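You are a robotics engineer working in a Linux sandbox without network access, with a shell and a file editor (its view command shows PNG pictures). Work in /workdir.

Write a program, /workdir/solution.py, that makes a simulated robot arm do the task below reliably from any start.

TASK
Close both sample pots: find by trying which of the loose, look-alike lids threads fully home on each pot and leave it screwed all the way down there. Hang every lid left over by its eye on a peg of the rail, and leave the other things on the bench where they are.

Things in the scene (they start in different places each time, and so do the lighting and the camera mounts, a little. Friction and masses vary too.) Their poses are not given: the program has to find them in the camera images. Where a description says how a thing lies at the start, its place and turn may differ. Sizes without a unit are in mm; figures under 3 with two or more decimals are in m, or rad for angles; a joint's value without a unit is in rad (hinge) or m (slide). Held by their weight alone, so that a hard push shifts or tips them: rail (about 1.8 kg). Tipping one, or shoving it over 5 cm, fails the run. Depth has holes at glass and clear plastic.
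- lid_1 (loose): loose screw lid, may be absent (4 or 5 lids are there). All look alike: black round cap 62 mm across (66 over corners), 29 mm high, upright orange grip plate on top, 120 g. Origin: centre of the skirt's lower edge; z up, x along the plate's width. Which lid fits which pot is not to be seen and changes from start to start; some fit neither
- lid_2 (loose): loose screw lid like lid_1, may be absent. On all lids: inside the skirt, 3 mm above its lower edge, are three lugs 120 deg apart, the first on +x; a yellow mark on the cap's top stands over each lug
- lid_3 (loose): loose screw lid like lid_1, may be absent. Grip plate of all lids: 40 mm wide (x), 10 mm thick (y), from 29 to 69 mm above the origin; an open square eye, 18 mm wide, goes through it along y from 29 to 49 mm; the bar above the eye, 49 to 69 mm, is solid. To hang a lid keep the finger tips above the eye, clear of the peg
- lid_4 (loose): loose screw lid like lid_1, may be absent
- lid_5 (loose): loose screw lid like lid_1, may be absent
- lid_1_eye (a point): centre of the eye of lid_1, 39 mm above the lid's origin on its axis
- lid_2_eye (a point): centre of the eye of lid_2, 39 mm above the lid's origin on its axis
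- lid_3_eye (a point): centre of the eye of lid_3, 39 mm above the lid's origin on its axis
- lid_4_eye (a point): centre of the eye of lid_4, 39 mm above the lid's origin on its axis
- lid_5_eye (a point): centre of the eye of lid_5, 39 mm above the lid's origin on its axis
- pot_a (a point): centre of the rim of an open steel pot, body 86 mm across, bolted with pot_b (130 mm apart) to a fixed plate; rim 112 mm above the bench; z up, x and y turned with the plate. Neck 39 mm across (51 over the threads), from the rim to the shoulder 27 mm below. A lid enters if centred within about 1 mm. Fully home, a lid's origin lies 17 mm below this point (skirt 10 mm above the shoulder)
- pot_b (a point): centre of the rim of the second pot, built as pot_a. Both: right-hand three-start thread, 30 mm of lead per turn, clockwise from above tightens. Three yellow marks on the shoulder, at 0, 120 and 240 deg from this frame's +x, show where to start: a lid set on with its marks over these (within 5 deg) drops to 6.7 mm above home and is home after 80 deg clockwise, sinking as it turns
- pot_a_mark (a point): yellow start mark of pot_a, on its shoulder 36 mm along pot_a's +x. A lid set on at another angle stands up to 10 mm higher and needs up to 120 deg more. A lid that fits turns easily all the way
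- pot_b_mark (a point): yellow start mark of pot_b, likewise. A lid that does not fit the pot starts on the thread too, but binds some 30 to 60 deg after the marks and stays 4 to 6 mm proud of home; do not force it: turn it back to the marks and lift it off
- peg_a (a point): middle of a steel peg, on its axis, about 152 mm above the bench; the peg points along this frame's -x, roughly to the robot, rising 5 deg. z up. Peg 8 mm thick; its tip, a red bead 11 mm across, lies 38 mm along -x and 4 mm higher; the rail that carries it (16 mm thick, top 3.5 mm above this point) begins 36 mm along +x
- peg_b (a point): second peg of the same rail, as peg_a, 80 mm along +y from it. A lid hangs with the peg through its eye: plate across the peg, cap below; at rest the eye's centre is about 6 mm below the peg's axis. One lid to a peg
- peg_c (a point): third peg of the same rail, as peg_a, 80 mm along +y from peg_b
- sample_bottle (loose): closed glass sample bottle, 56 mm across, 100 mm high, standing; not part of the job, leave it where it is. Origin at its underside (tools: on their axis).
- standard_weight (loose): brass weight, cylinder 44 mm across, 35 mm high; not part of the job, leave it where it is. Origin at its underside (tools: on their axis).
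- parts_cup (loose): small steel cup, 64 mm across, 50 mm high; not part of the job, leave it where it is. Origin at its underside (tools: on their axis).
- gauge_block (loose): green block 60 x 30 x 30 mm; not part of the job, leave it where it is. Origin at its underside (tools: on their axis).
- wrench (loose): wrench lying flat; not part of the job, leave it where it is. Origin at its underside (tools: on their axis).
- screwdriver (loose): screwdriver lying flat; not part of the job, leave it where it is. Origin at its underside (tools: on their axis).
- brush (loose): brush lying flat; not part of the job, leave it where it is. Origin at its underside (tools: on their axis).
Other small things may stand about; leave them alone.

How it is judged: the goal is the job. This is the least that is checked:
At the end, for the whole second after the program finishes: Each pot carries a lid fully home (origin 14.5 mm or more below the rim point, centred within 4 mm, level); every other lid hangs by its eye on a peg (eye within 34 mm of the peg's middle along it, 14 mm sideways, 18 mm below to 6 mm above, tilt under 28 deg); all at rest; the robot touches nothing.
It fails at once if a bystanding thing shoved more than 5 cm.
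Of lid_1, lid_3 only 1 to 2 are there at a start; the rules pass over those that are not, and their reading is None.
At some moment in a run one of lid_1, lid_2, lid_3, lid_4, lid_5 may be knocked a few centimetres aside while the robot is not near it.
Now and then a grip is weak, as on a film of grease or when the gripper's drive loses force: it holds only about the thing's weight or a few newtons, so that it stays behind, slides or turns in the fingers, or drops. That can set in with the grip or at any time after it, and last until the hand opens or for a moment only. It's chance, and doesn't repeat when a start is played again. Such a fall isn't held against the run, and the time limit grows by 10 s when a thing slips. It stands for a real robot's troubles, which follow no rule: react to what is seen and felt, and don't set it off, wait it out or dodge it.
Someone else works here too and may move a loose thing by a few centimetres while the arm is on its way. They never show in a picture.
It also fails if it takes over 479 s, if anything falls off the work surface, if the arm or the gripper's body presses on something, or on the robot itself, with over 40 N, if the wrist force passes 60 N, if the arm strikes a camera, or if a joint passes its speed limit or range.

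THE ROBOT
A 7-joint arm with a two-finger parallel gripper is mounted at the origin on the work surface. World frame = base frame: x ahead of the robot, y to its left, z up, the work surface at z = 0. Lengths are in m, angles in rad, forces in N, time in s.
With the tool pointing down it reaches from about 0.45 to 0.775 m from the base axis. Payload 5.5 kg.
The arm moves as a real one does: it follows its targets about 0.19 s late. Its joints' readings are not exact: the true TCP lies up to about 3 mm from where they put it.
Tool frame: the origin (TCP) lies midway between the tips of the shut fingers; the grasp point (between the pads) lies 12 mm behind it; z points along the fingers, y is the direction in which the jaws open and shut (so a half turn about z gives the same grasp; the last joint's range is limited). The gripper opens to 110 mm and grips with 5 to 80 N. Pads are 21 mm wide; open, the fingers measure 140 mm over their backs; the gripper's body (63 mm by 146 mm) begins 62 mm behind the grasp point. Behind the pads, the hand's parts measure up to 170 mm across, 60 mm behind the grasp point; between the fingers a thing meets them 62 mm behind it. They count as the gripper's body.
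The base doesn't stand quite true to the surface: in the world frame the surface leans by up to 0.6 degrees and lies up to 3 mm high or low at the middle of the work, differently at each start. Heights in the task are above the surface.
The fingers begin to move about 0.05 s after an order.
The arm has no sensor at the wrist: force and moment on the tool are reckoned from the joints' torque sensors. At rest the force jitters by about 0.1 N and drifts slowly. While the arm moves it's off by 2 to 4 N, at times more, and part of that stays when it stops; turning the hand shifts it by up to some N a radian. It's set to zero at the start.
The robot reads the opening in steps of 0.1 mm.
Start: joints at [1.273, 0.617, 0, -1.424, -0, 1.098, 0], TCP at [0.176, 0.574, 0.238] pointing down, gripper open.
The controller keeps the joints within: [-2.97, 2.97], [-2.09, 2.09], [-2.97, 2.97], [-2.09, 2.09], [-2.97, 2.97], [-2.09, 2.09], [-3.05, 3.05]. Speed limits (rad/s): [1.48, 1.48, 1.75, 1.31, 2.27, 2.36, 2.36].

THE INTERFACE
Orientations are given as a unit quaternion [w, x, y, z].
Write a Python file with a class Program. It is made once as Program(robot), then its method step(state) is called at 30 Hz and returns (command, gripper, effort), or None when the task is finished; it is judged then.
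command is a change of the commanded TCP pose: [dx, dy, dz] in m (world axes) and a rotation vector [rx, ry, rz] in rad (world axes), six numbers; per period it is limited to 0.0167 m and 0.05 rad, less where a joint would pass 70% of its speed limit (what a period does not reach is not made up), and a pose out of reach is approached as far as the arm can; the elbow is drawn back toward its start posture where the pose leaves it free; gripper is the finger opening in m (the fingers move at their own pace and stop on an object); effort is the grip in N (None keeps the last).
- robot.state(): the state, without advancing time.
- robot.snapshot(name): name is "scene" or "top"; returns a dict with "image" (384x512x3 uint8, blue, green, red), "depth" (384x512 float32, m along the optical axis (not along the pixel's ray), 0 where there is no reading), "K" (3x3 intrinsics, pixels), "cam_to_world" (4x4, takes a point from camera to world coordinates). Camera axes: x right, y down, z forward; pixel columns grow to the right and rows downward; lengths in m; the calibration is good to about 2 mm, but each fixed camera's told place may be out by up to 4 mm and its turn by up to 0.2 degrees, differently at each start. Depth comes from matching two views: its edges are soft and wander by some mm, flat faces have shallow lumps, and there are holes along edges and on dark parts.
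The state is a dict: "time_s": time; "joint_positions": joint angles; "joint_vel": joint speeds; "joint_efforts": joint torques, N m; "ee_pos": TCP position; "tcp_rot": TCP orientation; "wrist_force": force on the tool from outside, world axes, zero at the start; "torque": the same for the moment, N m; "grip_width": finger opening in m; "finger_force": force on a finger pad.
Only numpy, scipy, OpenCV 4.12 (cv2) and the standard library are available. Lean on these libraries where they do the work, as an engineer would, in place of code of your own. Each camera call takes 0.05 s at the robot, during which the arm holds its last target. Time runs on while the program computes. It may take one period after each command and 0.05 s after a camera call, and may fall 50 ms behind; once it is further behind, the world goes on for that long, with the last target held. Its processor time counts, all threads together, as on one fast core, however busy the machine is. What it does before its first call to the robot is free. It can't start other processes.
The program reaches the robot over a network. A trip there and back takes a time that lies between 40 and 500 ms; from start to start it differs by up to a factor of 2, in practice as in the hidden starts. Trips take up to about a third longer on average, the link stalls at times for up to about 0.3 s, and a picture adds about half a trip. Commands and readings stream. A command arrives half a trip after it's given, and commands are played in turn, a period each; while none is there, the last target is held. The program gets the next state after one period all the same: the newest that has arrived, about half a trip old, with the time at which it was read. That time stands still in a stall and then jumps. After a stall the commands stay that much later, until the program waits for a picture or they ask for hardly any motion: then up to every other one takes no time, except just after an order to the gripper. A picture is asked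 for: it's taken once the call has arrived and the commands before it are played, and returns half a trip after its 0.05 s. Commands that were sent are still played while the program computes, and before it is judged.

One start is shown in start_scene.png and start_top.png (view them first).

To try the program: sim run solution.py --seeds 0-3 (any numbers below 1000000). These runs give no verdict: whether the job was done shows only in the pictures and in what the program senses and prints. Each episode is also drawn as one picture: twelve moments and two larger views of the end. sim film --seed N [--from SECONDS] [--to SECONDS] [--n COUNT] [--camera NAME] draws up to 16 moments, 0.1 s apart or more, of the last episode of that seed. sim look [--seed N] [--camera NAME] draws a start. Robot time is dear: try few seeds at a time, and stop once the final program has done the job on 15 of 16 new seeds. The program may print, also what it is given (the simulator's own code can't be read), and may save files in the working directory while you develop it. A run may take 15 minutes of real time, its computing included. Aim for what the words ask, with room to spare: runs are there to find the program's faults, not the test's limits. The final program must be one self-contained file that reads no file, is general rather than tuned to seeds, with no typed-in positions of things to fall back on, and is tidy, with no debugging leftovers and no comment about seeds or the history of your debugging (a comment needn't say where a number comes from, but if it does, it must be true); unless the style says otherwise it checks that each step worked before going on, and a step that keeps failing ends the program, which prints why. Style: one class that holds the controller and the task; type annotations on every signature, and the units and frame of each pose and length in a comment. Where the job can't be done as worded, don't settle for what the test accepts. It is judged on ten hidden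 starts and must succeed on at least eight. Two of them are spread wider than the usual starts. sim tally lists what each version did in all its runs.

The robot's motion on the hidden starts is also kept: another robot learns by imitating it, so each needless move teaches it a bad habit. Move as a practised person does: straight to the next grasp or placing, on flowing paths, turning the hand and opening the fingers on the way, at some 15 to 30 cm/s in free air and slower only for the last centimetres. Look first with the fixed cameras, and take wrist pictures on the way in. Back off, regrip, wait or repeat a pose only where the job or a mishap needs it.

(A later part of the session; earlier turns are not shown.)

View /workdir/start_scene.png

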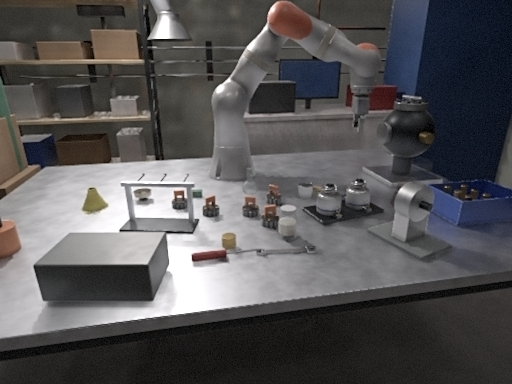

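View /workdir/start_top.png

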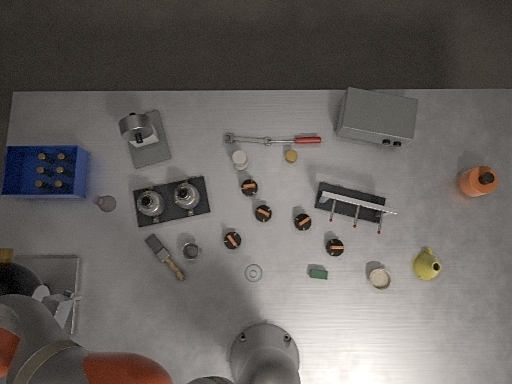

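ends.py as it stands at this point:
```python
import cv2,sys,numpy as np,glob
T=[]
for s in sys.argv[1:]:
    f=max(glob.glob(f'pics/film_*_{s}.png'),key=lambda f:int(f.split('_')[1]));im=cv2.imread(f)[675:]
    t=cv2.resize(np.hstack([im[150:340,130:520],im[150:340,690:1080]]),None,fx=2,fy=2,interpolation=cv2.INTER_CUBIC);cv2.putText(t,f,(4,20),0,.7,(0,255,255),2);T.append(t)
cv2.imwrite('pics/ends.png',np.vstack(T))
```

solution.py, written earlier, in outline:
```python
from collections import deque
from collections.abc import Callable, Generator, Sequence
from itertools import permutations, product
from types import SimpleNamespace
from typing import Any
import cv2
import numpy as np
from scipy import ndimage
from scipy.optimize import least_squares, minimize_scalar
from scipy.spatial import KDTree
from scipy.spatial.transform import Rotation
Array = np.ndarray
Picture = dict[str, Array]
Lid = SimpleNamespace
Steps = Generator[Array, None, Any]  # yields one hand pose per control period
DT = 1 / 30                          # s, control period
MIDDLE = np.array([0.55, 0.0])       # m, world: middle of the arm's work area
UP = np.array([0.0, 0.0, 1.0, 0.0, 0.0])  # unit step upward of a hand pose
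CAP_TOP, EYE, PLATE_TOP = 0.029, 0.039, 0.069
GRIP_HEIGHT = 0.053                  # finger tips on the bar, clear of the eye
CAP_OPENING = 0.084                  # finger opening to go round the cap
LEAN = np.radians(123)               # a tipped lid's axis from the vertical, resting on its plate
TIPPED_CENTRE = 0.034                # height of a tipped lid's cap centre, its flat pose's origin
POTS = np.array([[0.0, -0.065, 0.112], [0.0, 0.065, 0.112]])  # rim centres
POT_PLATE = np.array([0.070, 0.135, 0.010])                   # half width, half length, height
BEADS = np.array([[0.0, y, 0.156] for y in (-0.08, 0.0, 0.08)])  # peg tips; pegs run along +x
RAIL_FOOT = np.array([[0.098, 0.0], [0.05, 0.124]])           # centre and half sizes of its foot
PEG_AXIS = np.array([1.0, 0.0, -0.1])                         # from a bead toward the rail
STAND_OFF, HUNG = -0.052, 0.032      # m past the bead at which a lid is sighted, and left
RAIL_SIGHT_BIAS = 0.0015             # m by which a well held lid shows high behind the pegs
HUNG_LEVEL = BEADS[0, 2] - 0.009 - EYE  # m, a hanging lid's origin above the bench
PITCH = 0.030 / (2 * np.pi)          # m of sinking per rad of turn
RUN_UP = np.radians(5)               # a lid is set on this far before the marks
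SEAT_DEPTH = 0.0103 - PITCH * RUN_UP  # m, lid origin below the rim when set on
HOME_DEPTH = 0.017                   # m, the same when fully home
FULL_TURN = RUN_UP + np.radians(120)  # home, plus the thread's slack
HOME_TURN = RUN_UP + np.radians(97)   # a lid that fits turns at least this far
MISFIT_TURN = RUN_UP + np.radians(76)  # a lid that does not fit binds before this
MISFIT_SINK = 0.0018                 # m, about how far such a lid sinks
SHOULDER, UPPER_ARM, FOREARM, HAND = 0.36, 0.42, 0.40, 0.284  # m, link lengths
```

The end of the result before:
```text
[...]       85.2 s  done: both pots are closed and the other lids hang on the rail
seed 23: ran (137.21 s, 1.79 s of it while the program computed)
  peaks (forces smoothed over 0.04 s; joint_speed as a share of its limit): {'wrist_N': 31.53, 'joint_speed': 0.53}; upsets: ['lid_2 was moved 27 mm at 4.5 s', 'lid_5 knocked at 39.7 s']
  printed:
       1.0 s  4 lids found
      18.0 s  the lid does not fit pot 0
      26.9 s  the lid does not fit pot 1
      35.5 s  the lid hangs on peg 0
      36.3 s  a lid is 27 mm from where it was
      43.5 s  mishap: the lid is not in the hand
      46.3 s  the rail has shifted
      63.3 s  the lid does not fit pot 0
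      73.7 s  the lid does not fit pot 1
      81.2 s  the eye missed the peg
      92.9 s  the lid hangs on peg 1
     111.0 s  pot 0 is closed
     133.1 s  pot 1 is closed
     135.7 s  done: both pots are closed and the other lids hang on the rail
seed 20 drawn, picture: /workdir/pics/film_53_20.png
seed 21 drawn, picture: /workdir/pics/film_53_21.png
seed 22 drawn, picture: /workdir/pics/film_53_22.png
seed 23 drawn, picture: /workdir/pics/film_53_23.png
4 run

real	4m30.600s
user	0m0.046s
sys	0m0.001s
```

```bash
cd /workdir && python3 ends.py 20 21 22 23
```

View /workdir/pics/ends.png

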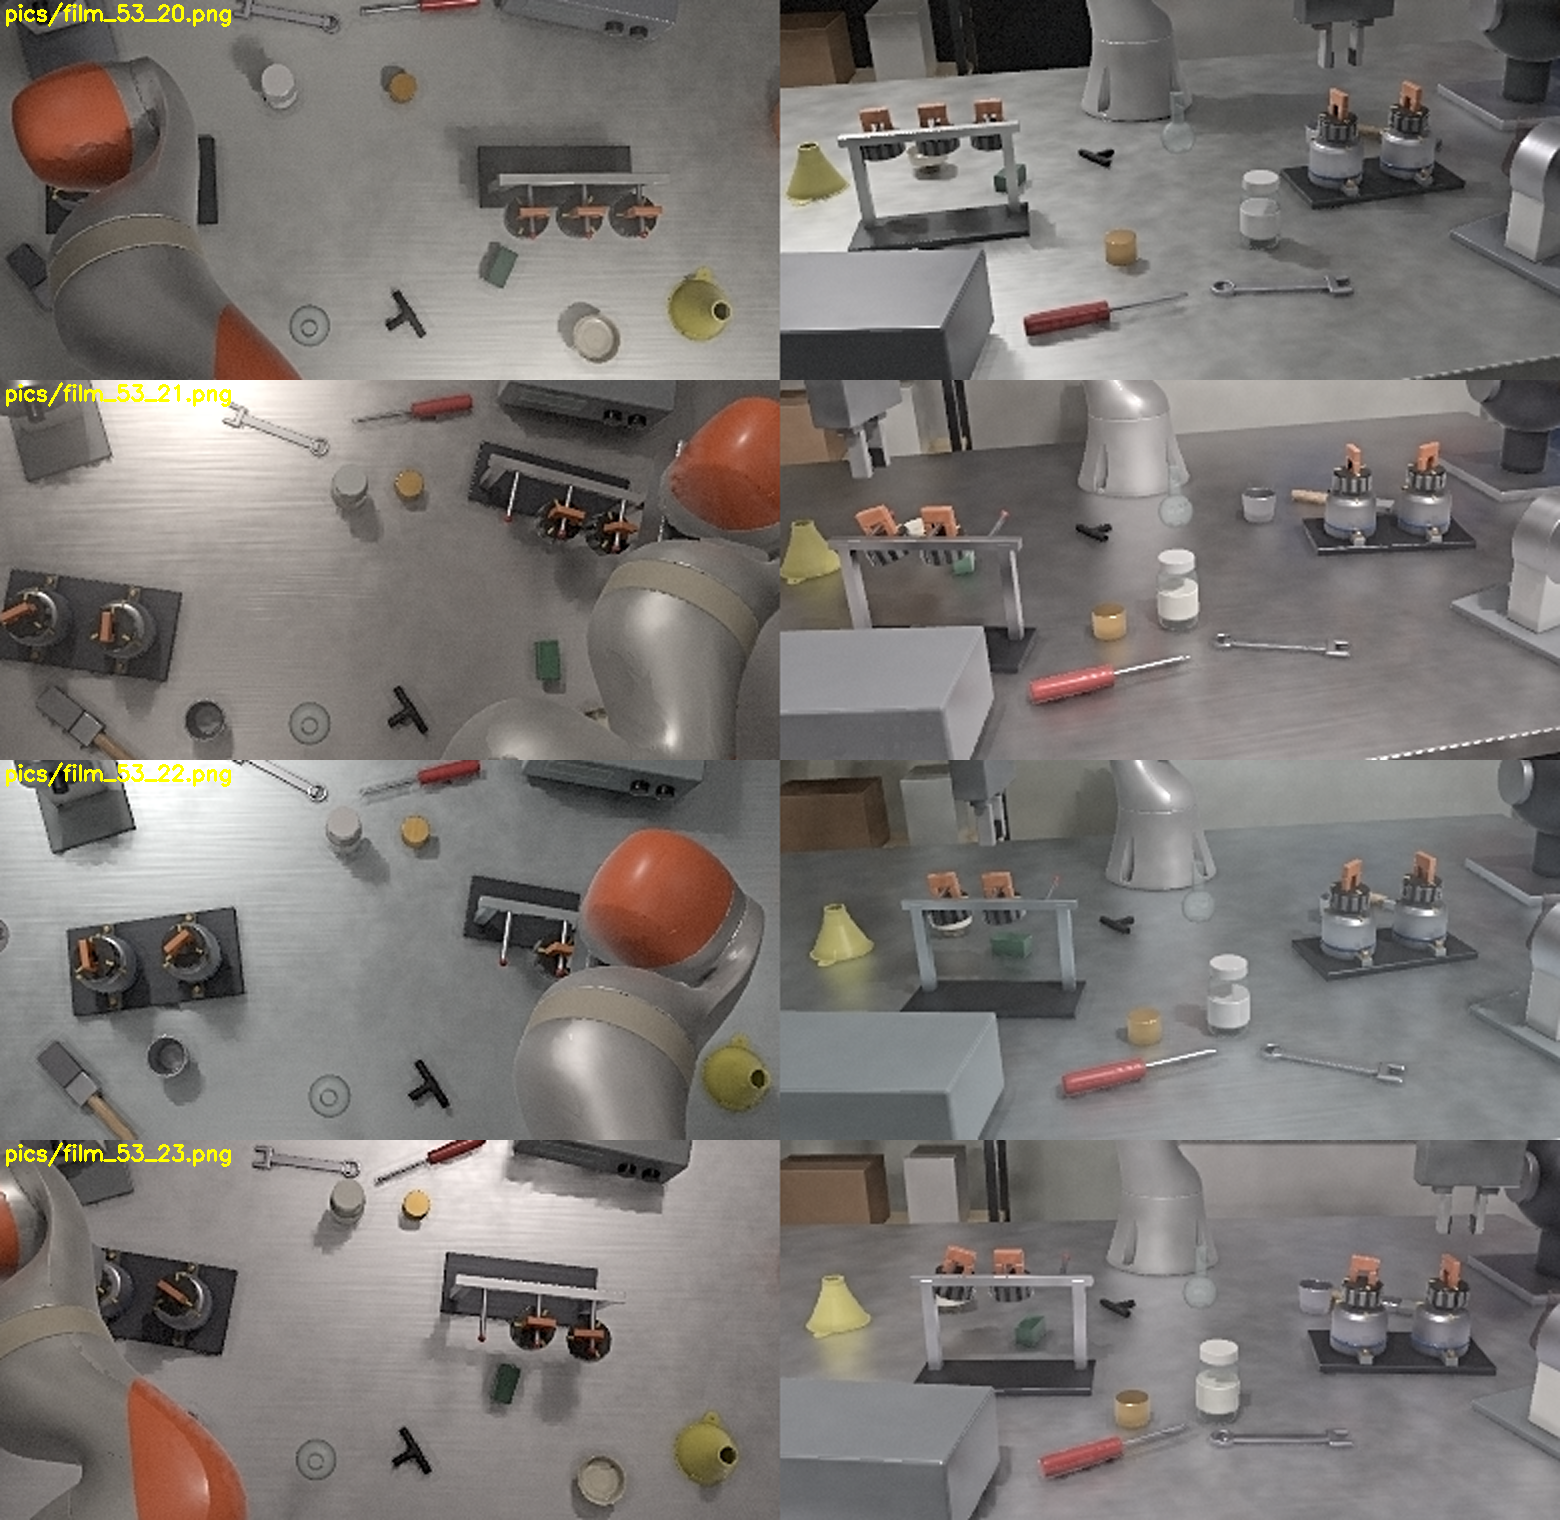

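```bash
cd /workdir && sim film --seed 23 --from 38.5 --to 46 --n 16 --camera scene; sim film --seed 21 --from 94 --to 103 --n 12 --camera scene
```

```text
picture: /workdir/pics/part_10_23.png
picture: /workdir/pics/part_11_21.png
```

View /workdir/pics/part_10_23.png

View /workdir/pics/part_11_21.png

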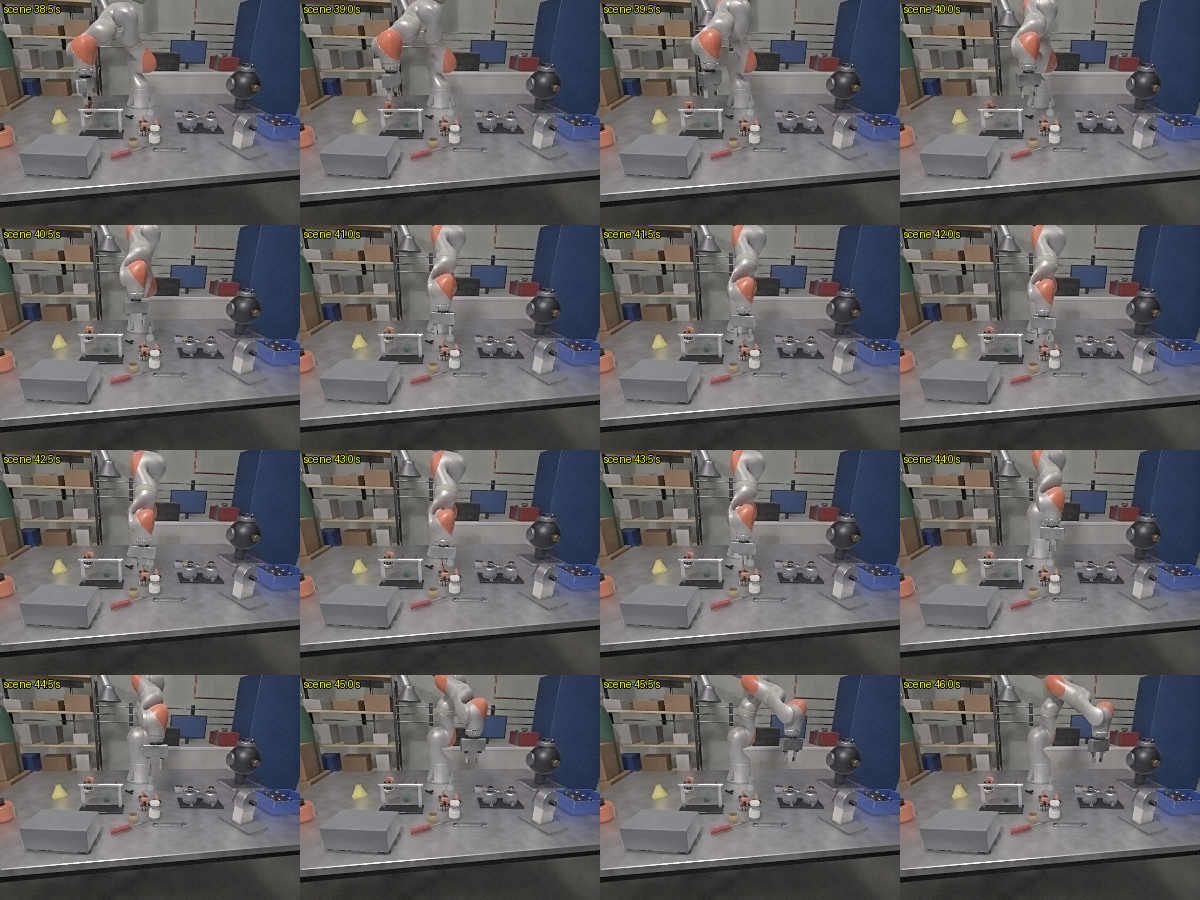

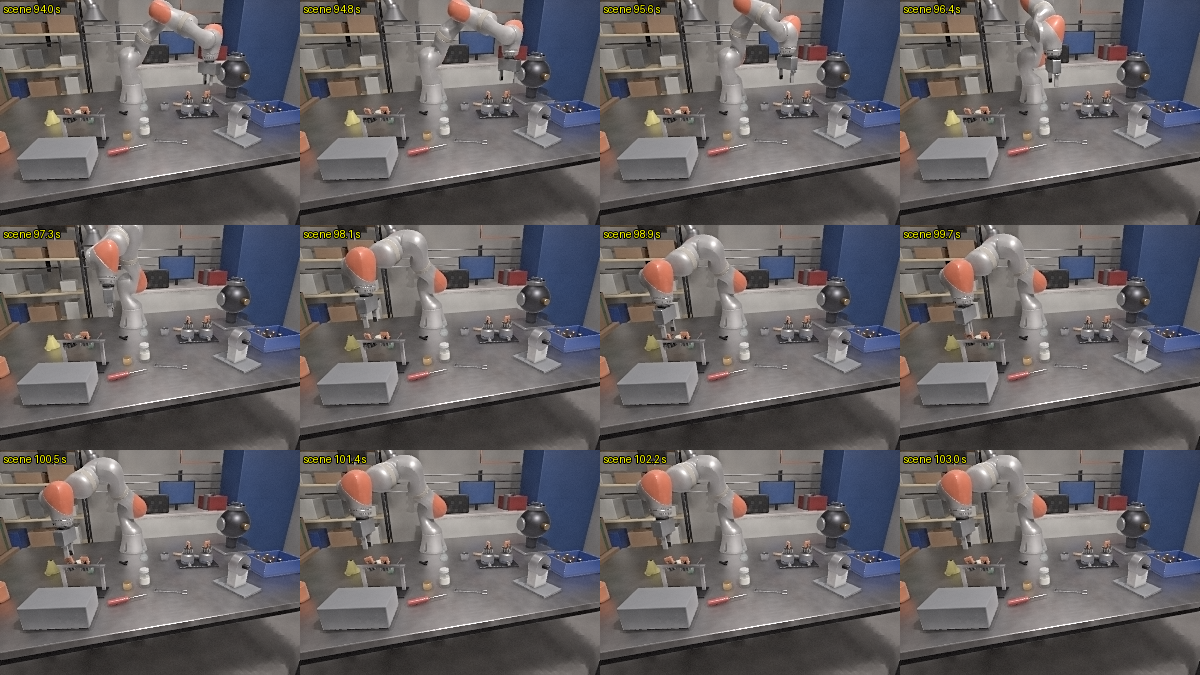

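```bash
cd /workdir && cat ends.py; python3 - <<'EOF'
import cv2
im=cv2.imread('pics/ends.png')
a=im[480:620,820:1040]; b=im[470:590,520:670]; c=im[1220:1330,900:1110]
o=[cv2.resize(x,None,fx=4,fy=4,interpolation=cv2.INTER_CUBIC) for x in (a,b)]
o[1]=cv2.copyMakeBorder(o[1],0,o[0].shape[0]-o[1].shape[0],0,0,cv2.BORDER_CONSTANT)
cv2.imwrite('pics/z.png',cv2.hconcat(o))
EOF
```

View /workdir/pics/z.png

```text
import cv2,sys,numpy as np,glob
T=[]
for s in sys.argv[1:]:
    f=max(glob.glob(f'pics/film_*_{s}.png'),key=lambda f:int(f.split('_')[1]));im=cv2.imread(f)[675:]
    t=cv2.resize(np.hstack([im[150:340,130:520],im[150:340,690:1080]]),None,fx=2,fy=2,interpolation=cv2.INTER_CUBIC);cv2.putText(t,f,(4,20),0,.7,(0,255,255),2);T.append(t)
cv2.imwrite('pics/ends.png',np.vstack(T))
```

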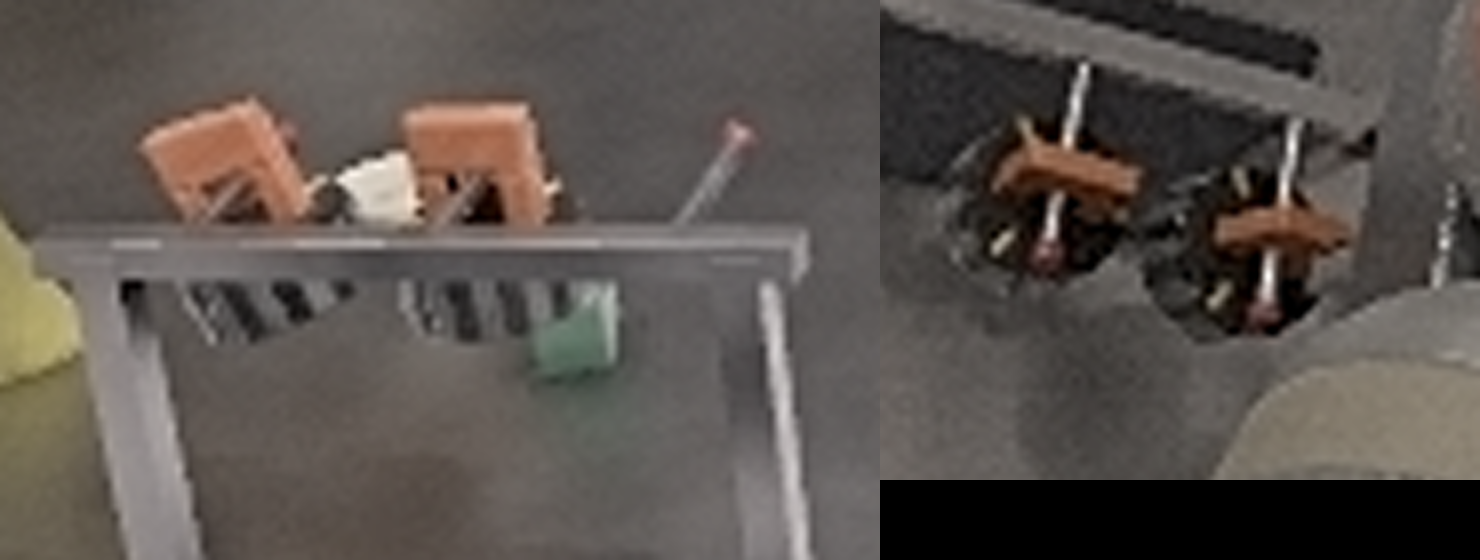

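```bash
cd /workdir && sim run solution.py --seeds 24-27 && python3 ends.py 24 25 26 27
```

View /workdir/pics/ends.png

```text
seed 24: ran (69.82 s, 1.44 s of it while the program computed)
  peaks (forces smoothed over 0.04 s; joint_speed as a share of its limit): {'wrist_N': 22.87, 'joint_speed': 0.52}; upsets: ['lid_1 was moved 35 mm at 4.3 s', 'lid_2 knocked at 38.3 s']
  printed:
       0.7 s  5 lids found
      17.1 s  pot 0 is closed
      17.8 s  a lid is 35 mm from where it was
      34.9 s  pot 1 is closed
      46.4 s  the lid hangs on peg 2
      56.3 s  the lid hangs on peg 0
      66.2 s  the lid hangs on peg 1
      68.4 s  done: both pots are closed and the other lids hang on the rail
seed 25: ran (51.48 s, 1.38 s of it while the program computed)
  peaks (forces smoothed over 0.04 s; joint_speed as a share of its limit): {'wrist_N': 20.45, 'joint_speed': 0.54}
  printed:
       0.9 s  4 lids found
      18.4 s  pot 0 is closed
      36.5 s  pot 1 is closed
      49.0 s  the lid hangs on peg 0
      49.7 s  giving up: a lid lies where the hand cannot reach it
seed 26: ran (102.54 s, 1.48 s of it while the program computed)
  peaks (forces smoothed over 0.04 s; joint_speed as a share of its limit): {'wrist_N': 21.91, 'joint_speed': 0.52}; upsets: ['lid_1 knocked at 60.8 s']
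  printed:
       0.7 s  5 lids found
      17.3 s  pot 0 is closed
      33.8 s  the grip slipped, taking the lid again
      37.0 s  the lid does not fit pot 1
      38.0 s  mishap: the lid is not in the hand
      41.2 s  a lid is 4 mm from where it was
      55.0 s  the lid hangs on peg 0
      73.4 s  pot 1 is closed
      74.2 s  a lid is 64 mm from where it was
      87.3 s  the lid hangs on peg 1
      98.9 s  the lid hangs on peg 2
     101.1 s  done: both pots are closed and the other lids hang on the rail
seed 27: ran (126.62 s, 1.42 s of it while the program computed)
  peaks (forces smoothed over 0.04 s; joint_speed as a share of its limit): {'wrist_N': 31.94, 'joint_speed': 0.48}; upsets: ['lid_1 was moved 32 mm at 4.3 s']
  printed:
       0.9 s  5 lids found
       5.4 s  mishap: the lid has been moved
       8.8 s  a lid is 32 mm from where it was
      25.5 s  the lid does not fit pot 0
      34.4 s  the lid does not fit pot 1
      43.5 s  the lid hangs on peg 0
      58.7 s  the lid does not fit pot 0
      68.9 s  pot 1 is closed
      85.1 s  the lid does not fit pot 0
      93.3 s  the lid hangs on peg 1
     110.3 s  pot 0 is closed
     122.8 s  the lid hangs on peg 2
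     125.0 s  done: both pots are closed and the other lids hang on the rail
seed 24 drawn, picture: /workdir/pics/film_57_24.png
seed 25 drawn, picture: /workdir/pics/film_57_25.png
seed 26 drawn, picture: /workdir/pics/film_57_26.png
seed 27 drawn, picture: /workdir/pics/film_57_27.png
4 run
```

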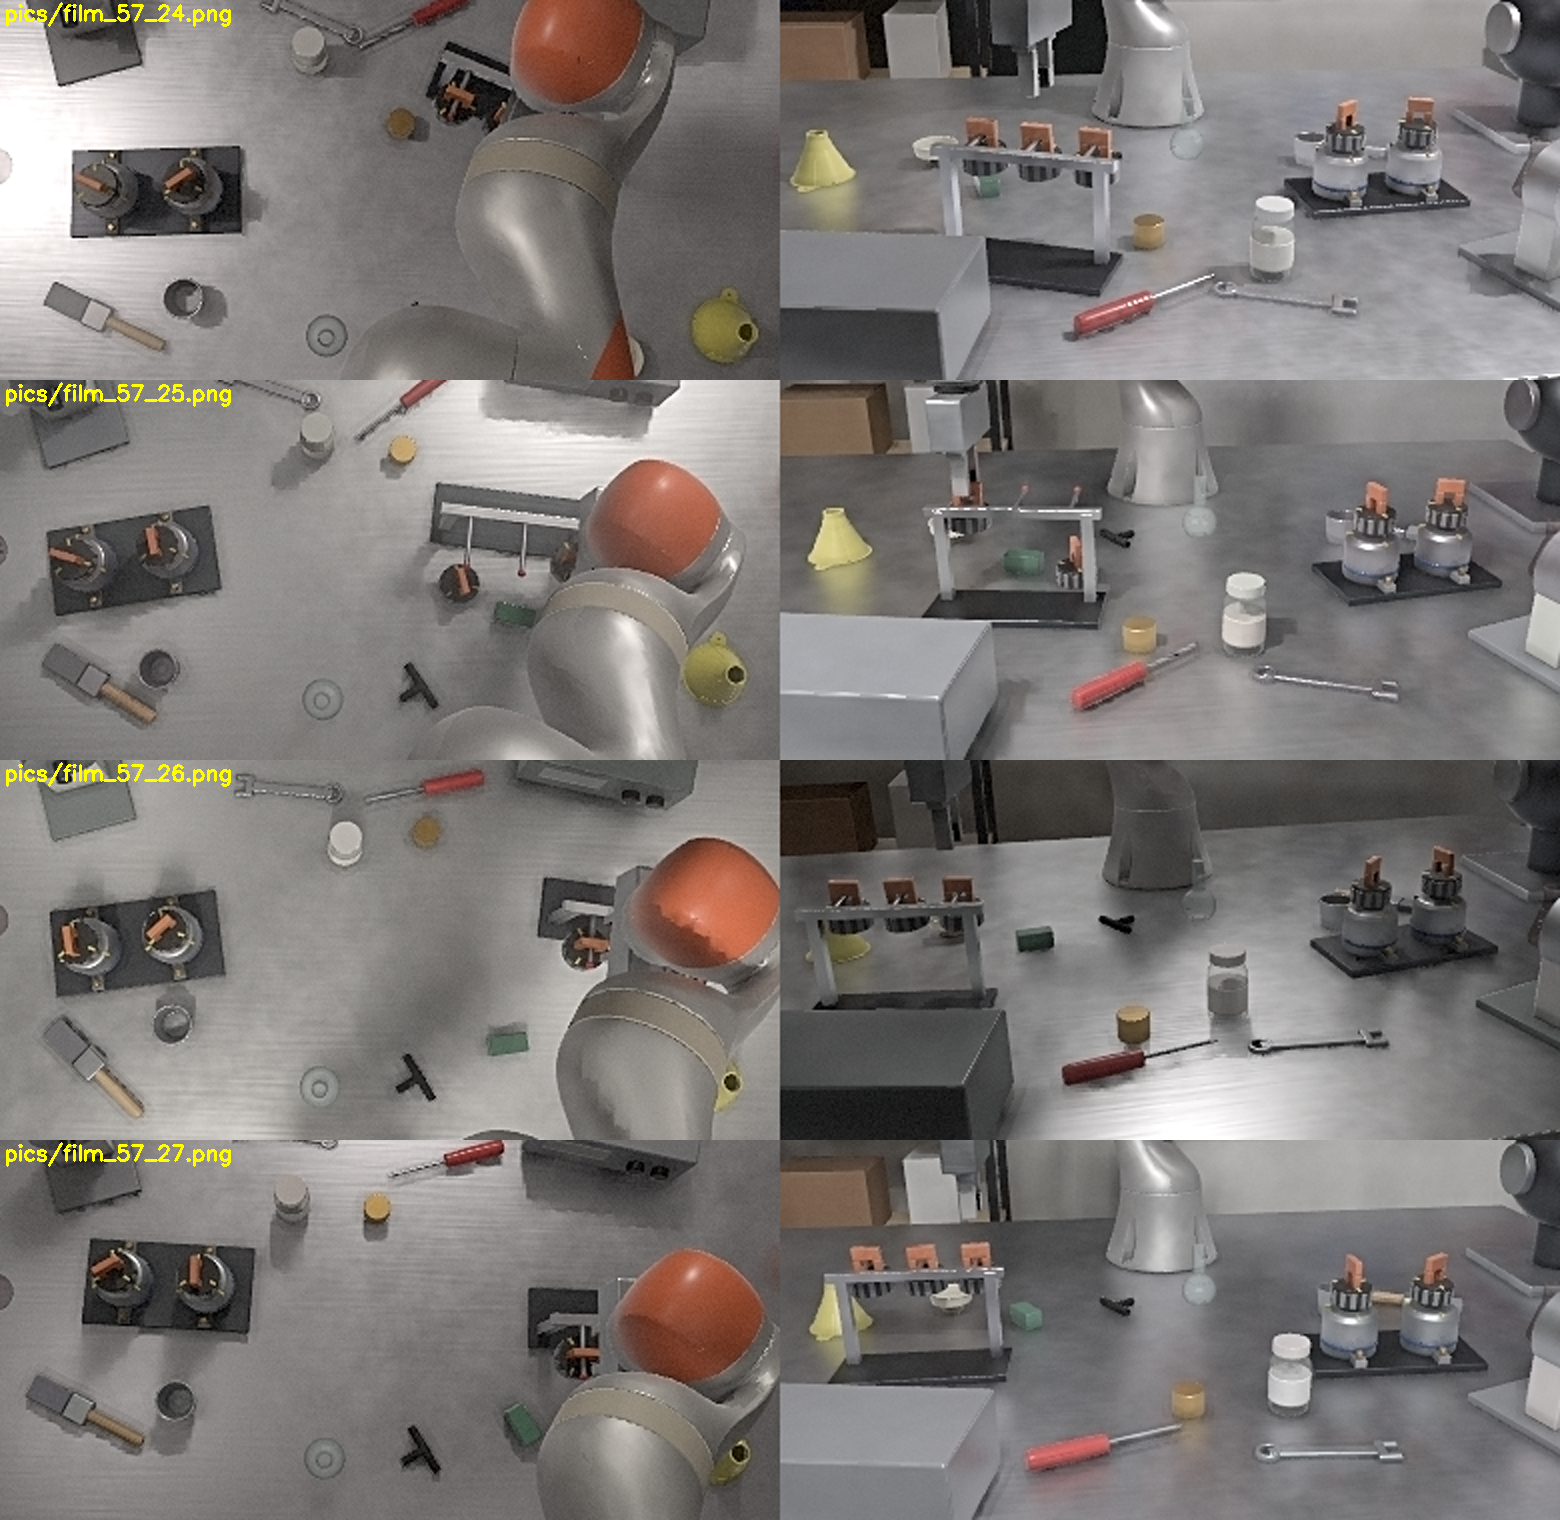

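```bash
cd /workdir && ls; ls runs snaps data 2>/dev/null | head -80; cat t13.py; cat dev.py
```

```text
an.py
base.py
conv.py
data
dev.py
e1.py
e2.py
e3.py
ed.py
ends.py
final_a.py
grab.py
inj.py
p1.py
p10.py
p11.py
p12.py
p13.py
p14.py
p2.py
p3.py
p4.py
p5.py
p6.py
p7.py
p8.py
p9.py
per.py
pics
replay.py
runs
show.py
solution.py
start_scene.png
start_top.png
t1.py
t10.py
t11.py
t12.py
t13.py
t14.py
t15.py
t16.py
t17.py
t18.py
t19.py
t2.py
t20.py
t21.py
t3.py
t4.py
t5.py
t6.py
t7.py
t8.py
t9.py
u.py
v1.py
data:
e1.pkl
e2.pkl
e3.pkl
exp.pkl
g0_35725.pkl
g10_38685.pkl
g11_34377.pkl
g1_35220.pkl
g2_34825.pkl
g3_35162.pkl
g4_35114.pkl
g5_35208.pkl
g6_38909.pkl
g7_33451.pkl
g8_37607.pkl
g9_35908.pkl

runs:
0.pkl
10_556.pkl
11_586.pkl
12_464.pkl
1_499.pkl
2_542.pkl
3_542.pkl
4_499.pkl
5_556.pkl
6_497.pkl
7_499.pkl
8_497.pkl
9_542.pkl
r14310.pkl
r38267.pkl
r40505.pkl
r43956.pkl
r51015.pkl
r52086.pkl
r52548.pkl
r62531.pkl
r66987.pkl
r80013.pkl
r84274.pkl
r91027.pkl
# dry run of all transfers on the stored starts
from t3 import *
from solution import *
np.set_printoptions(precision=3,suppress=True,linewidth=170)
def go(p,g,name):
    t=time.process_time();n=0;zm=0;P=[]
    try:
        for q in g: p.target=q.copy();P.append(q.copy())
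    except Exception as ex: print('   !!',name,repr(ex));return
    P=np.array(P);print(f'{name} {len(P)/30:.1f}s z{P[:,2].max():.2f} j4 {-joint_angles(P)[:,3].min():.2f} cpu{time.process_time()-t:.2f}',end=' | ')
for i in range(12):
    p=mk(i);p.state=dict(p.state,grip_width=.01);p.check_unmoved=lambda l:True;p.say=lambda t:print('['+t+']',end=' ');k=0
    while True:
        loose=[l for l in p.lids if not l.done]
        if not loose: break
        l=min(loose,key=p.urgency);go(p,p.take(l),'take')
        if p.held is None: break
        for pot in (0,1):
            yaw=p.nearest_yaw(p.rim(pot,0),p.pots[2],2*np.pi/3,FULL_TURN)
            go(p,p.travel(p.aim(p.rim(pot,.02),yaw),.015) if pot==0 else p.travel(p.aim(p.rim(pot,0),yaw),.022,.012),'pot');p.target=p.aim(p.rim(pot,-.01),yaw)
        if k<3:
            yaw=p.nearest_yaw(p.rail,p.rail[2]+np.pi/2,np.pi);peg=p.free_peg(yaw);go(p,p.travel(p.on_peg(peg,STAND_OFF,yaw)+.018*UP,.022),'peg');p.target=p.on_peg(peg,HUNG,yaw);p.note_hung(l,peg)
        else: p.lids=[o for o in p.lids if o is not l]
        k+=1;p.held=None;p.opening=.035;print()
import sys,pickle,os,time,traceback;sys.path.insert(0,'/workdir')
import numpy as np, solution as S
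class Rob:
    def __init__(s,r,p): s.r=r;s.p=p
    def snapshot(s,n):
        x=s.r.snapshot(n);s.p.pics.append((n,s.p.state['time_s'],s.p.target.copy(),x));s.p.out('p',s.p.pics[-1]);return x
    def state(s): return s.r.state()
class Program(S.Program):
    def __init__(s,r):
        s.log=[];s.pics=[];super().__init__(Rob(r,s));np.set_printoptions(precision=1,suppress=True,linewidth=170)
    def out(s,k,x):
        if not hasattr(s,'f'): s.name=f'r{int(x[3]["image"].sum())%100000}';s.f=open(f'runs/{s.name}.inc','wb');print('log',s.name)
        pickle.dump((k,x),s.f);s.f.flush()
    def tag(s):
        g=s.steps;n=[]
        while hasattr(g,'gi_code'): n.append(g.gi_code.co_name);g=g.gi_yieldfrom
        return n[2] if len(n)>2 else n[-1]
    def step(s,st):
        try: r=super().step(st)
        except Exception: print(traceback.format_exc());r=None
        s.log.append((s.tag(),s.target.copy(),st))
        s.out('l',s.log[-1])
        return r
    def sight_held_lid(s,*a):
        e=yield from super().sight_held_lid(*a);s.say(f'   sight {None if e is None else np.array(e[1:])*1e3} grip_error {s.grip_error*1e3:.1f}');return e
    def seat(s,lid,pot):
        t=s.state['time_s'];a=s.target.copy();yield from super().seat(lid,pot)
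        s.say(f"   seated in {s.state['time_s']-t:.1f} moved {(lid.seat-a)[:3]*1e3} errors {s.errors*1e3} grip_error {s.grip_error*1e3:.1f}")
    def screw(s,lid,pot):
        n=len(s.log);r=yield from super().screw(lid,pot);h=s.measured_pose()
        L=[]
        for _,_,st in s.log[n:]:
            M=S.Rotation.from_quat(st['tcp_rot'],scalar_first=True).as_matrix();tu=S.wrap(lid.seat[3]-S.azimuth(M[:,1])+np.pi/2);su=lid.seat[2]-st['ee_pos'][2]-(st['wrist_force'][2]-lid.zero[2])/37e3
            if su<.0049: L.append(S.PITCH*tu-su)
        L=np.array(L)*1e3;s.say(f'   lag rise {(L-np.minimum.accumulate(np.minimum(L,0))).max():.2f} min {L.min():.2f}')
        w=s.wrench()-lid.zero
        s.say(f"   turned {(lid.seat[3]-h[3])*57.3:.0f} sunk {(lid.seat[2]-h[2]-w[2]/37e3)*1e3:.1f} dxy {(h-lid.seat)[:2]*1e3} F {w[:3]} width {s.state['grip_width']*1e3:.1f}");return r
    def check_unmoved(s,lid):
        n=len(s.pics);r='moved'
        try: r=super().check_unmoved(lid);return r
        finally:
            if len(s.pics)>n:
                c,z,o,b=lid.patch;sc=s.pics[-1][3];o=o&s.free_of_others(sc,lid,c,z);s.say(f"   unmoved {r} {np.corrcoef(b[o],S.cut(S.tint(sc),c,z)[o])[0,1]:.2f} n {(b[o]>.12).sum()}")
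```

```bash
cd /workdir && cat grab.py t3.py t8.py; sim run grab.py --seeds 25 | tail -5; ls -t data | head -2
```

```text
import numpy as np, pickle, time, os
class Program:
    def __init__(s, robot):
        s.r=robot; s.n=0
    def step(s, st):
        d={'st':st}
        for c in ('top','scene'):
            d[c]=[s.r.snapshot(c) for _ in range(3)]
        print(s.r.state()["time_s"])
        k=len(os.listdir('data'))
        pickle.dump(d,open(f'data/g{k}_{int(abs(d["top"][0]["cam_to_world"][0,3])*1e5)}.pkl','wb'))
        return None
from u import load
import solution as S,numpy as np,time,sys
np.set_printoptions(precision=1,suppress=True,linewidth=170)
class Rob:
    def __init__(s,d): s.d=d
    def snapshot(s,n): return s.d[n][0]
    def state(s): return s.d['st']
def mk(i):
    d=load(i);p=S.Program(Rob(d));p.state=d['st'];p.adopt_measured_pose();p.survey();return p
if __name__=='__main__':
  o=S.upright_lid
  def ul(*a):
    r=o(*a);print('    fit',r[0]*[1e3,1e3,57.3],round(r[1],2),r[2][1],r[2][-1]);return r
  S.upright_lid=ul
  for i in range(12):
    t=time.time();p=mk(i);print(i,round(time.time()-t,2),p.pots*[1e3,1e3,57.3],p.rail*[1e3,1e3,57.3],p.scene_shift,len(p.clutter),len(p.obstacles()))
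    for l in p.lids:
        g=p.plate_grasp(l,.01);t=time.time()
        if g: p.opening=g[1];pa=p.plan(p.target,g[0]+.05*S.UP);T=S.timed(pa,.28,0,0)
        print('  ',l.pose*[1e3,1e3,57.3],g and (round(S.wrap(g[0][3]-l.pose[2],np.pi)*57.3),g[1],round(pa[:,2].max(),3),len(T)/30,round(time.time()-t,2)),(l.patch[3]>.12).sum())
from replay import *
import time
from solution import *
for nm in sys.argv[1:]:
    p,log,pics=boot(nm);print(nm,p.rail_shift,p.pot_shift)
    for n,t,c,x in pics:
        st=[s for _,_,s in log if s['time_s']>t+.15]
        if not st: continue
        st=st[0]
        if n=='top':
            h=relief(x)[1];b=box((0.015, 0.05), (0.012, 0.024), (0, 0), 0.004);o=[]
            for k in range(3):
                hh=sample(h,project(x,place(p.bench,p.rail,np.vstack([b,b*[1,-1,1]])+[0,BEADS[k,1],HUNG_LEVEL+CAP_TOP])),0);o.append(f'{np.mean(hh>.1):.2f}/{np.mean(hh==0):.2f}')
            print('        top',round(t),o)
        if not(n=='scene' and c[2]>.16 and t>1 and st['grip_width']<.013 and not(nm=='6_497' and t>90)): continue
        d=st['ee_pos']-c[:3];rail=c[1]<0
        cands=[place(p.bench,p.rail,b-.052*PEG_AXIS-[0,0,EYE]) for b in BEADS] if rail else [p.rim(k,.02) for k in (0,1)]
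        o=min(cands,key=lambda q:np.linalg.norm(q[:2]-c[:2]))+d;level=c[2]+d[2]-GRIP_HEIGHT-bench_height(p.bench,o);pose=np.r_[o[:2]+level*p.bench[:2],c[3]]
        sh=p.rail_shift if rail else p.pot_shift;t0=time.time()
        r=held_lid_shift(x,p.first_scene,p.bench,pose,level,sh,[place(p.bench,p.rail,q) for q in (*BEAD_PARTS,*PEG_PARTS,BAR)] if rail else [])
        eye=place(p.bench,pose,[0,0,level+EYE]);side=np.r_[heading(azimuth(eye-x['cam_to_world'][:3,3])-np.pi/2),0]
        rates=np.column_stack([project(x,eye+1e-3*d)-project(x,eye) for d in (side,UP[:3])])
        print('  ',round(t),'rail' if rail else 'pot ',None if r is None else np.linalg.solve(rates,r-sh).round(1),round(time.time()-t0,2))
seed 25: ran (4.48 s)
  peaks (forces smoothed over 0.04 s; joint_speed as a share of its limit): {'wrist_N': 0.03, 'joint_speed': 0.0}
  printed:
    3.0167
1 run
g16_35940.pkl
e3.pkl
```

```bash
cd /workdir && mv data/g16_35940.pkl data/g25_35940.pkl; cat u.py; cat > t22.py <<'EOF'
from t3 import *
from solution import *
np.set_printoptions(precision=3,suppress=True,linewidth=170)
p=mk(25)
print('rail',p.rail)
for l in p.lids: print(l.pose, own_frame(p.rail,l.pose), np.degrees(wrap(l.pose[2]-p.rail[2],np.pi)), p.plate_grasp(l,p.obstacles(l),.01) is not None)
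l=min(p.lids,key=lambda l:np.linalg.norm(l.pose[:2]-p.rail[:2]))
p.lids=[l]
ob=p.obstacles(l)
print('r',np.linalg.norm(l.pose[:2]))
for tilt in np.radians([0,10,18,26,34,42,50]):
    row=[]
    for yaw in np.radians(np.arange(0,360,15)):
        grasp=p.over(l,.021,p.nearest_yaw(l.pose,yaw,np.pi));grasp[4]=tilt*np.cos(grasp[3]-yaw);grasp=backed(grasp,-.008)
        b=backed(grasp,.06);pr=resample(np.array([grasp,b,b+.12*UP]),.02)
        row.append(f"{clearance(pr,ob,CAP_OPENING).min()*1e3:3.0f}/{clearance(grasp[None],ob,CAP_OPENING)[0]*1e3:2.0f}{' ' if reachable(pr).all() else ('x' if not reachable(grasp[None])[0] else 'y')}")
    print(round(np.degrees(tilt)),''.join(row))
EOF
python3 t22.py
```

```text
import pickle,glob,numpy as np,cv2
def load(i): return pickle.load(open(glob.glob(f'data/g{i}_*')[0],'rb'))
def cloud(s):
    K=s['K'];T=s['cam_to_world'];d=s['depth']
    v,u=np.mgrid[:384,:512]
    p=np.stack([(u-K[0,2])/K[0,0]*d,(v-K[1,2])/K[1,1]*d,d],-1)
    return p@T[:3,:3].T+T[:3,3], d>0
def plane(s):
    P,ok=cloud(s); ok&=(P[...,0]>.25)&(P[...,0]<.9)&(abs(P[...,1])<.55)&(abs(P[...,2])<.025)
    p=P[ok];A=np.c_[p[:,0]-.55,p[:,1],np.ones(len(p))];m=np.ones(len(p),bool)
    for t in (.008,.005,.004,.004,.004):
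        c=np.linalg.lstsq(A[m],p[m,2],rcond=None)[0];r=p[:,2]-A@c;m=abs(r)<t
    return c,r[m].std()
def ortho(s,c,h,x0,x1,y0,y1,res=.001,img=None):
    X,Y=np.meshgrid(np.arange(x1,x0,-res),np.arange(y1,y0,-res),indexing='ij')
    Z=c[0]*(X-.55)+c[1]*Y+c[2]+h
    T=s['cam_to_world'];q=(np.stack([X,Y,Z],-1)-T[:3,3])@T[:3,:3]@s['K'].T
    return cv2.remap(s['image'] if img is None else img,(q[...,0]/q[...,2]).astype('f4'),(q[...,1]/q[...,2]).astype('f4'),cv2.INTER_CUBIC)
   0.0 s  4 lids found
rail [ 0.468 -0.256 -0.13 ]
[0.603 0.042 5.226] [0.095 0.313] -53.11979147811209 True
[0.49  0.013 4.794] [-0.014  0.269] -77.85886172831775 True
[ 0.468 -0.185  0.204] [-0.009  0.07 ] 19.1444240788736 False
[0.436 0.135 2.411] [-0.082  0.383] -34.40001169208846 True
r 0.5035120295617679
0   0/ 0   0/ 0   0/ 0   0/ 0   0/ 0   0/ 0   0/ 0   0/ 0   0/ 0   0/ 0   0/ 0   0/ 0   0/ 0   0/ 0   0/ 0   0/ 0   0/ 0   0/ 0   0/ 0   0/ 0   0/ 0   0/ 0   0/ 0   0/ 0 
10   0/ 0   0/ 0   0/ 0   0/ 0   0/ 0   0/ 0   0/ 0   0/ 0   0/ 0   0/ 0   0/ 0   0/ 0   0/ 0   0/ 0   0/ 0   0/ 0   0/ 0   0/ 0   0/ 0   0/ 0   0/ 0   0/ 0x  0/ 0   0/ 0 
18   0/ 0   0/ 0   0/ 0   0/ 0   0/ 0   0/ 0   0/ 0   0/ 0   0/ 0   1/ 2y  5/ 6y  9/10y  4/ 4y  0/ 0   0/ 0   0/ 0   0/ 0   0/ 0   0/ 0   0/ 0   0/ 0   0/ 0x  0/ 0   0/ 0 
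26   0/ 0   0/ 0   0/ 0   0/ 0   0/ 0   0/ 0   0/ 1   3/ 4   5/10y  9/14x 12/15x 14/14x 13/20x  3/ 3y  0/ 0   0/ 0   0/ 0   0/ 0   0/ 0   0/ 0   0/ 0x  0/ 0x  0/ 0   0/ 0 
34   0/ 0   0/ 0   0/ 0   0/ 0   0/ 0   0/ 0   2/ 2   4/ 4  10/10x 15/15x 15/15x 14/14x 18/18x  6/20x  0/ 5y  0/ 0   0/ 0   0/ 0   0/ 0   0/ 0   0/ 0x  0/ 0x  0/ 0   0/ 0 
42   0/ 0   0/ 0   0/ 0   0/ 0   0/ 0   0/ 0   2/ 2   4/ 4y 10/10x 16/16x 15/15x 14/14x 14/14x  8/17x  0/16x  0/10   0/ 2   0/ 0   0/ 0   0/ 0   0/ 0x  0/ 0x  0/ 0   0/ 0 
50   0/ 0   0/ 0   0/ 0   0/ 0   0/ 0   0/ 0   2/ 2   4/ 4y 10/10x 16/16x 15/15x 14/14x 11/11x  8/ 8x  0/ 8x  0/ 8x  0/ 4   0/ 0   0/ 0   0/ 0   0/ 0x  0/ 0x  0/ 0y  0/ 0y
```

```bash
cd /workdir && cat > t23.py <<'EOF'
from t3 import *
from solution import *
np.set_printoptions(precision=3,suppress=True,linewidth=170)
L=[]
for i in list(range(12))+[25]:
    p=mk(i);l=min(p.lids,key=lambda l:np.linalg.norm(l.pose[:2]-p.rail[:2]))
    print(i,'rail',p.rail,'beadc r',np.linalg.norm(place(p.bench,p.rail,BEADS[2])[:2]).round(3),'nearest',own_frame(p.rail,l.pose),'pots',p.pots)
    L+=[l.pose[:2] for l in p.lids]
L=np.array(L);print(L.min(0),L.max(0));print(np.sort(L[:,1]));print(np.sort(L[:,0]));print(np.sort(np.linalg.norm(L,axis=1)))
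EOF
python3 t23.py | grep -v found
```

```text
0 rail [ 0.492 -0.318  0.031] beadc r 0.545 nearest [0.065 0.26 ] pots [ 0.543  0.327 -0.196]
1 rail [ 0.499 -0.258 -0.331] beadc r 0.557 nearest [-0.017  0.071] pots [0.499 0.353 0.272]
2 rail [ 0.416 -0.374  0.081] beadc r 0.504 nearest [0.106 0.236] pots [ 0.498  0.353 -0.156]
3 rail [ 0.586 -0.26  -0.258] beadc r 0.631 nearest [-0.02  -0.003] pots [0.557 0.285 0.092]
4 rail [ 0.464 -0.283  0.088] beadc r 0.501 nearest [-0.018  0.039] pots [ 0.503  0.38  -0.162]
5 rail [ 0.431 -0.417 -0.204] beadc r 0.562 nearest [-0.044  0.291] pots [ 0.464  0.361 -0.061]
6 rail [ 0.617 -0.2   -0.376] beadc r 0.659 nearest [-0.109  0.019] pots [ 0.586  0.228 -0.012]
7 rail [ 0.533 -0.299  0.098] beadc r 0.569 nearest [-0.024  0.116] pots [ 0.517  0.34  -0.086]
8 rail [ 0.507 -0.37  -0.277] beadc r 0.605 nearest [-0.04   0.262] pots [0.639 0.21  0.19 ]
9 rail [ 0.563 -0.212 -0.25 ] beadc r 0.599 nearest [-0.01  0.14] pots [0.578 0.264 0.188]
10 rail [ 0.497 -0.348 -0.327] beadc r 0.59 nearest [-0.125  0.116] pots [ 0.504  0.345 -0.126]
11 rail [ 0.41  -0.392 -0.066] beadc r 0.519 nearest [0.098 0.191] pots [ 0.486  0.319 -0.182]
25 rail [ 0.468 -0.256 -0.13 ] beadc r 0.511 nearest [-0.009  0.07 ] pots [0.522 0.343 0.136]
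[ 0.396 -0.258] [0.682 0.168]
[-0.258 -0.245 -0.226 -0.208 -0.198 -0.191 -0.186 -0.186 -0.185 -0.159 -0.143 -0.142 -0.141 -0.13  -0.126 -0.123 -0.107 -0.103 -0.082 -0.08  -0.074 -0.073 -0.069 -0.067
 -0.067 -0.056 -0.034 -0.033 -0.03  -0.027 -0.022 -0.006  0.002  0.01   0.013  0.016  0.02   0.02   0.04   0.041  0.042  0.061  0.068  0.076  0.078  0.08   0.082  0.095
  0.103  0.118  0.121  0.123  0.135  0.148  0.168]
[0.396 0.415 0.416 0.43  0.431 0.432 0.436 0.436 0.44  0.442 0.447 0.449 0.457 0.459 0.464 0.464 0.468 0.468 0.471 0.472 0.474 0.474 0.475 0.482 0.483 0.484 0.49  0.499
 0.503 0.506 0.518 0.519 0.523 0.54  0.546 0.548 0.549 0.551 0.551 0.556 0.562 0.565 0.571 0.58  0.587 0.603 0.605 0.623 0.631 0.635 0.645 0.652 0.659 0.669 0.682]
[0.44  0.441 0.443 0.45  0.455 0.455 0.456 0.457 0.46  0.463 0.464 0.464 0.468 0.471 0.472 0.472 0.473 0.475 0.476 0.476 0.483 0.484 0.489 0.49  0.49  0.504 0.506 0.519
 0.522 0.532 0.539 0.542 0.55  0.55  0.552 0.554 0.555 0.559 0.559 0.569 0.571 0.576 0.581 0.592 0.605 0.608 0.621 0.628 0.633 0.645 0.655 0.663 0.676 0.678 0.687]
```

```bash
cd /workdir && cat > t24.py <<'EOF'
from t3 import *
from solution import *
import solution as S
p=mk(25);l=p.lids[2];p.lids=[l];p.clutter=np.zeros((0,3))
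def best(l,ob,tilts,offs,op,centre,swing=False):
    b=(-1,)
    for tilt,yaw,off in product(np.radians(tilts),np.radians(np.arange(0,360,10)),offs):
        g=p.over(l,centre,p.nearest_yaw(l.pose,yaw,np.pi));s=np.cos(g[3]-yaw);g[4]=tilt*s;g=backed(g,-.008);g[:2]+=off*heading(yaw)
        if not reachable(g[None])[0] or clearance(g[None],ob,op)[0]<b[0]: continue
        ways=[backed(g,.06),backed(g,.09),g+np.r_[.06*heading(yaw),.015,0,0],g+np.r_[.1*heading(yaw),.015,0,0]]
        if swing: ways.append(g+np.r_[.06*heading(yaw),.005,0,-s*.2])
        for k,w in enumerate(ways):
            pr=resample(np.array([g,w,w+.12*UP]),.02)
            if reachable(pr).all():
                c=clearance(pr,ob,op).min()
                if c>b[0]: b=(c,np.degrees(tilt),np.degrees(yaw),k)
    return b
for rail in [(0.464,-0.283,0.088),(0.468,-0.256,-0.13),(0.45,-0.24,0.0)]:
    p.rail=np.array(rail);ob=p.obstacles(l);print(rail)
    for name,a in dict(old=([0,10,18,26,34],[0],.084,.021),steep=([0,10,18,26,34,45,55,65],[0,.008],.078,.023),swing=([0,10,14,18,22,26,34],[0,.008],.078,.023,True)).items():
        print(' ',name)
        for x in (-.03,-.01,.01):
            row=[]
            for y in (-.04,0,.04,.08,.12):
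                l.pose=np.r_[place(p.bench,p.rail,[x,y,0])[:2],0];b=best(l,ob,*a)
                row.append(f'{b[0]*1e3:3.0f} t{b[1]:2.0f} y{b[2]:3.0f} w{b[3]}' if len(b)>1 else '-'*15)
            print('   ',x,' | '.join(row))
EOF
time python3 t24.py
```

```text
   0.0 s  4 lids found
(0.464, -0.283, 0.088)
  old
    -0.03  58 t34 y190 w2 |  45 t34 y200 w1 |  43 t34 y210 w2 |  21 t34 y 90 w1 |  27 t34 y230 w3
    -0.01  41 t34 y190 w2 |  28 t34 y200 w1 |  24 t34 y210 w1 |   4 t18 y110 w1 |  12 t34 y230 w2
    0.01  22 t34 y190 w2 |  12 t34 y200 w1 |   8 t34 y210 w2 |   0 t 0 y  0 w0 |   7 t10 y130 w0
  steep
    -0.03  63 t34 y190 w1 |  52 t45 y210 w1 |  49 t34 y210 w1 |  34 t45 y230 w3 |  27 t34 y230 w2
    -0.01  47 t34 y190 w1 |  34 t34 y200 w1 |  32 t34 y210 w2 |  21 t45 y230 w3 |  18 t10 y120 w0
    0.01  30 t34 y190 w2 |  23 t45 y200 w1 |  17 t45 y210 w1 |  12 t45 y220 w3 |  14 t10 y130 w0
  swing
    -0.03  63 t34 y190 w1 |  50 t34 y200 w1 |  49 t34 y210 w1 |  25 t34 y220 w2 |  27 t34 y230 w2
    -0.01  47 t34 y190 w1 |  45 t34 y190 w4 |  33 t34 y200 w4 |  11 t14 y180 w4 |  18 t10 y130 w4
    0.01  30 t34 y190 w2 |  28 t34 y190 w4 |  21 t34 y200 w4 |   5 t34 y210 w4 |  15 t14 y130 w4
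(0.468, -0.256, -0.13)
  old
    -0.03  41 t34 y200 w2 |  17 t34 y210 w1 |  24 t34 y220 w2 |  21 t34 y 90 w1 |  25 t18 y110 w0
    -0.01  22 t34 y200 w1 |  13 t34 y200 w1 |  17 t34 y210 w2 |   7 t18 y120 w1 |  20 t18 y120 w0
    0.01  12 t34 y190 w2 |   1 t26 y180 w0 |   5 t34 y210 w2 |   1 t34 y100 w0 |  13 t18 y130 w0
  steep
    -0.03  47 t34 y200 w1 |  33 t55 y230 w3 |  25 t45 y 90 w3 |  28 t55 y100 w3 |  31 t65 y100 w0
    -0.01  30 t34 y200 w2 |  26 t45 y210 w3 |  22 t34 y210 w1 |  15 t45 y230 w3 |  28 t18 y120 w0
    0.01  20 t34 y190 w2 |   9 t45 y210 w3 |   9 t34 y210 w2 |   7 t45 y220 w3 |  22 t18 y130 w0
  swing
    -0.03  48 t34 y190 w4 |  30 t18 y180 w4 |  34 t34 y210 w4 |  27 t26 y100 w1 |  37 t14 y120 w4
    -0.01  38 t34 y190 w4 |  19 t22 y180 w4 |  22 t34 y210 w1 |  13 t18 y120 w4 |  28 t18 y120 w0
    0.01  28 t34 y180 w4 |  14 t34 y190 w4 |  14 t34 y200 w4 |   6 t22 y130 w4 |  22 t22 y130 w4
(0.45, -0.24, 0.0)
  old
    -0.03  39 t34 y210 w2 |  27 t34 y210 w1 |  32 t34 y220 w2 |  21 t34 y 80 w1 |  22 t34 y 70 w0
    -0.01  27 t34 y200 w1 |  10 t34 y210 w1 |  15 t34 y220 w2 |   3 t18 y100 w1 |   5 t34 y230 w3
    0.01  11 t34 y200 w2 |   0 t 0 y  0 w0 |   4 t34 y220 w2 |   0 t 0 y  0 w0 |   7 t10 y130 w0
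  steep
    -0.03  45 t34 y210 w2 |  32 t55 y240 w3 |  32 t34 y220 w1 |  24 t26 y 90 w1 |  27 t55 y100 w3
    -0.01  36 t34 y200 w2 |  25 t45 y220 w3 |  19 t34 y220 w1 |  10 t45 y240 w3 |  13 t10 y110 w0
    0.01  18 t34 y200 w2 |   8 t45 y220 w3 |   6 t34 y220 w2 |   4 t45 y100 w0 |  13 t10 y130 w0
  swing
    -0.03  53 t34 y200 w4 |  32 t34 y210 w1 |  32 t34 y220 w1 |  24 t26 y 90 w1 |  24 t18 y 90 w0
    -0.01  36 t34 y200 w2 |  15 t34 y210 w1 |  19 t34 y220 w1 |   7 t18 y100 w0 |  13 t10 y110 w0
    0.01  26 t34 y190 w4 |  11 t34 y200 w4 |  13 t34 y210 w4 |   0 t 0 y  0 w0 |  13 t14 y120 w4

real	1m1.306s
user	1m1.611s
sys	0m0.188s
```

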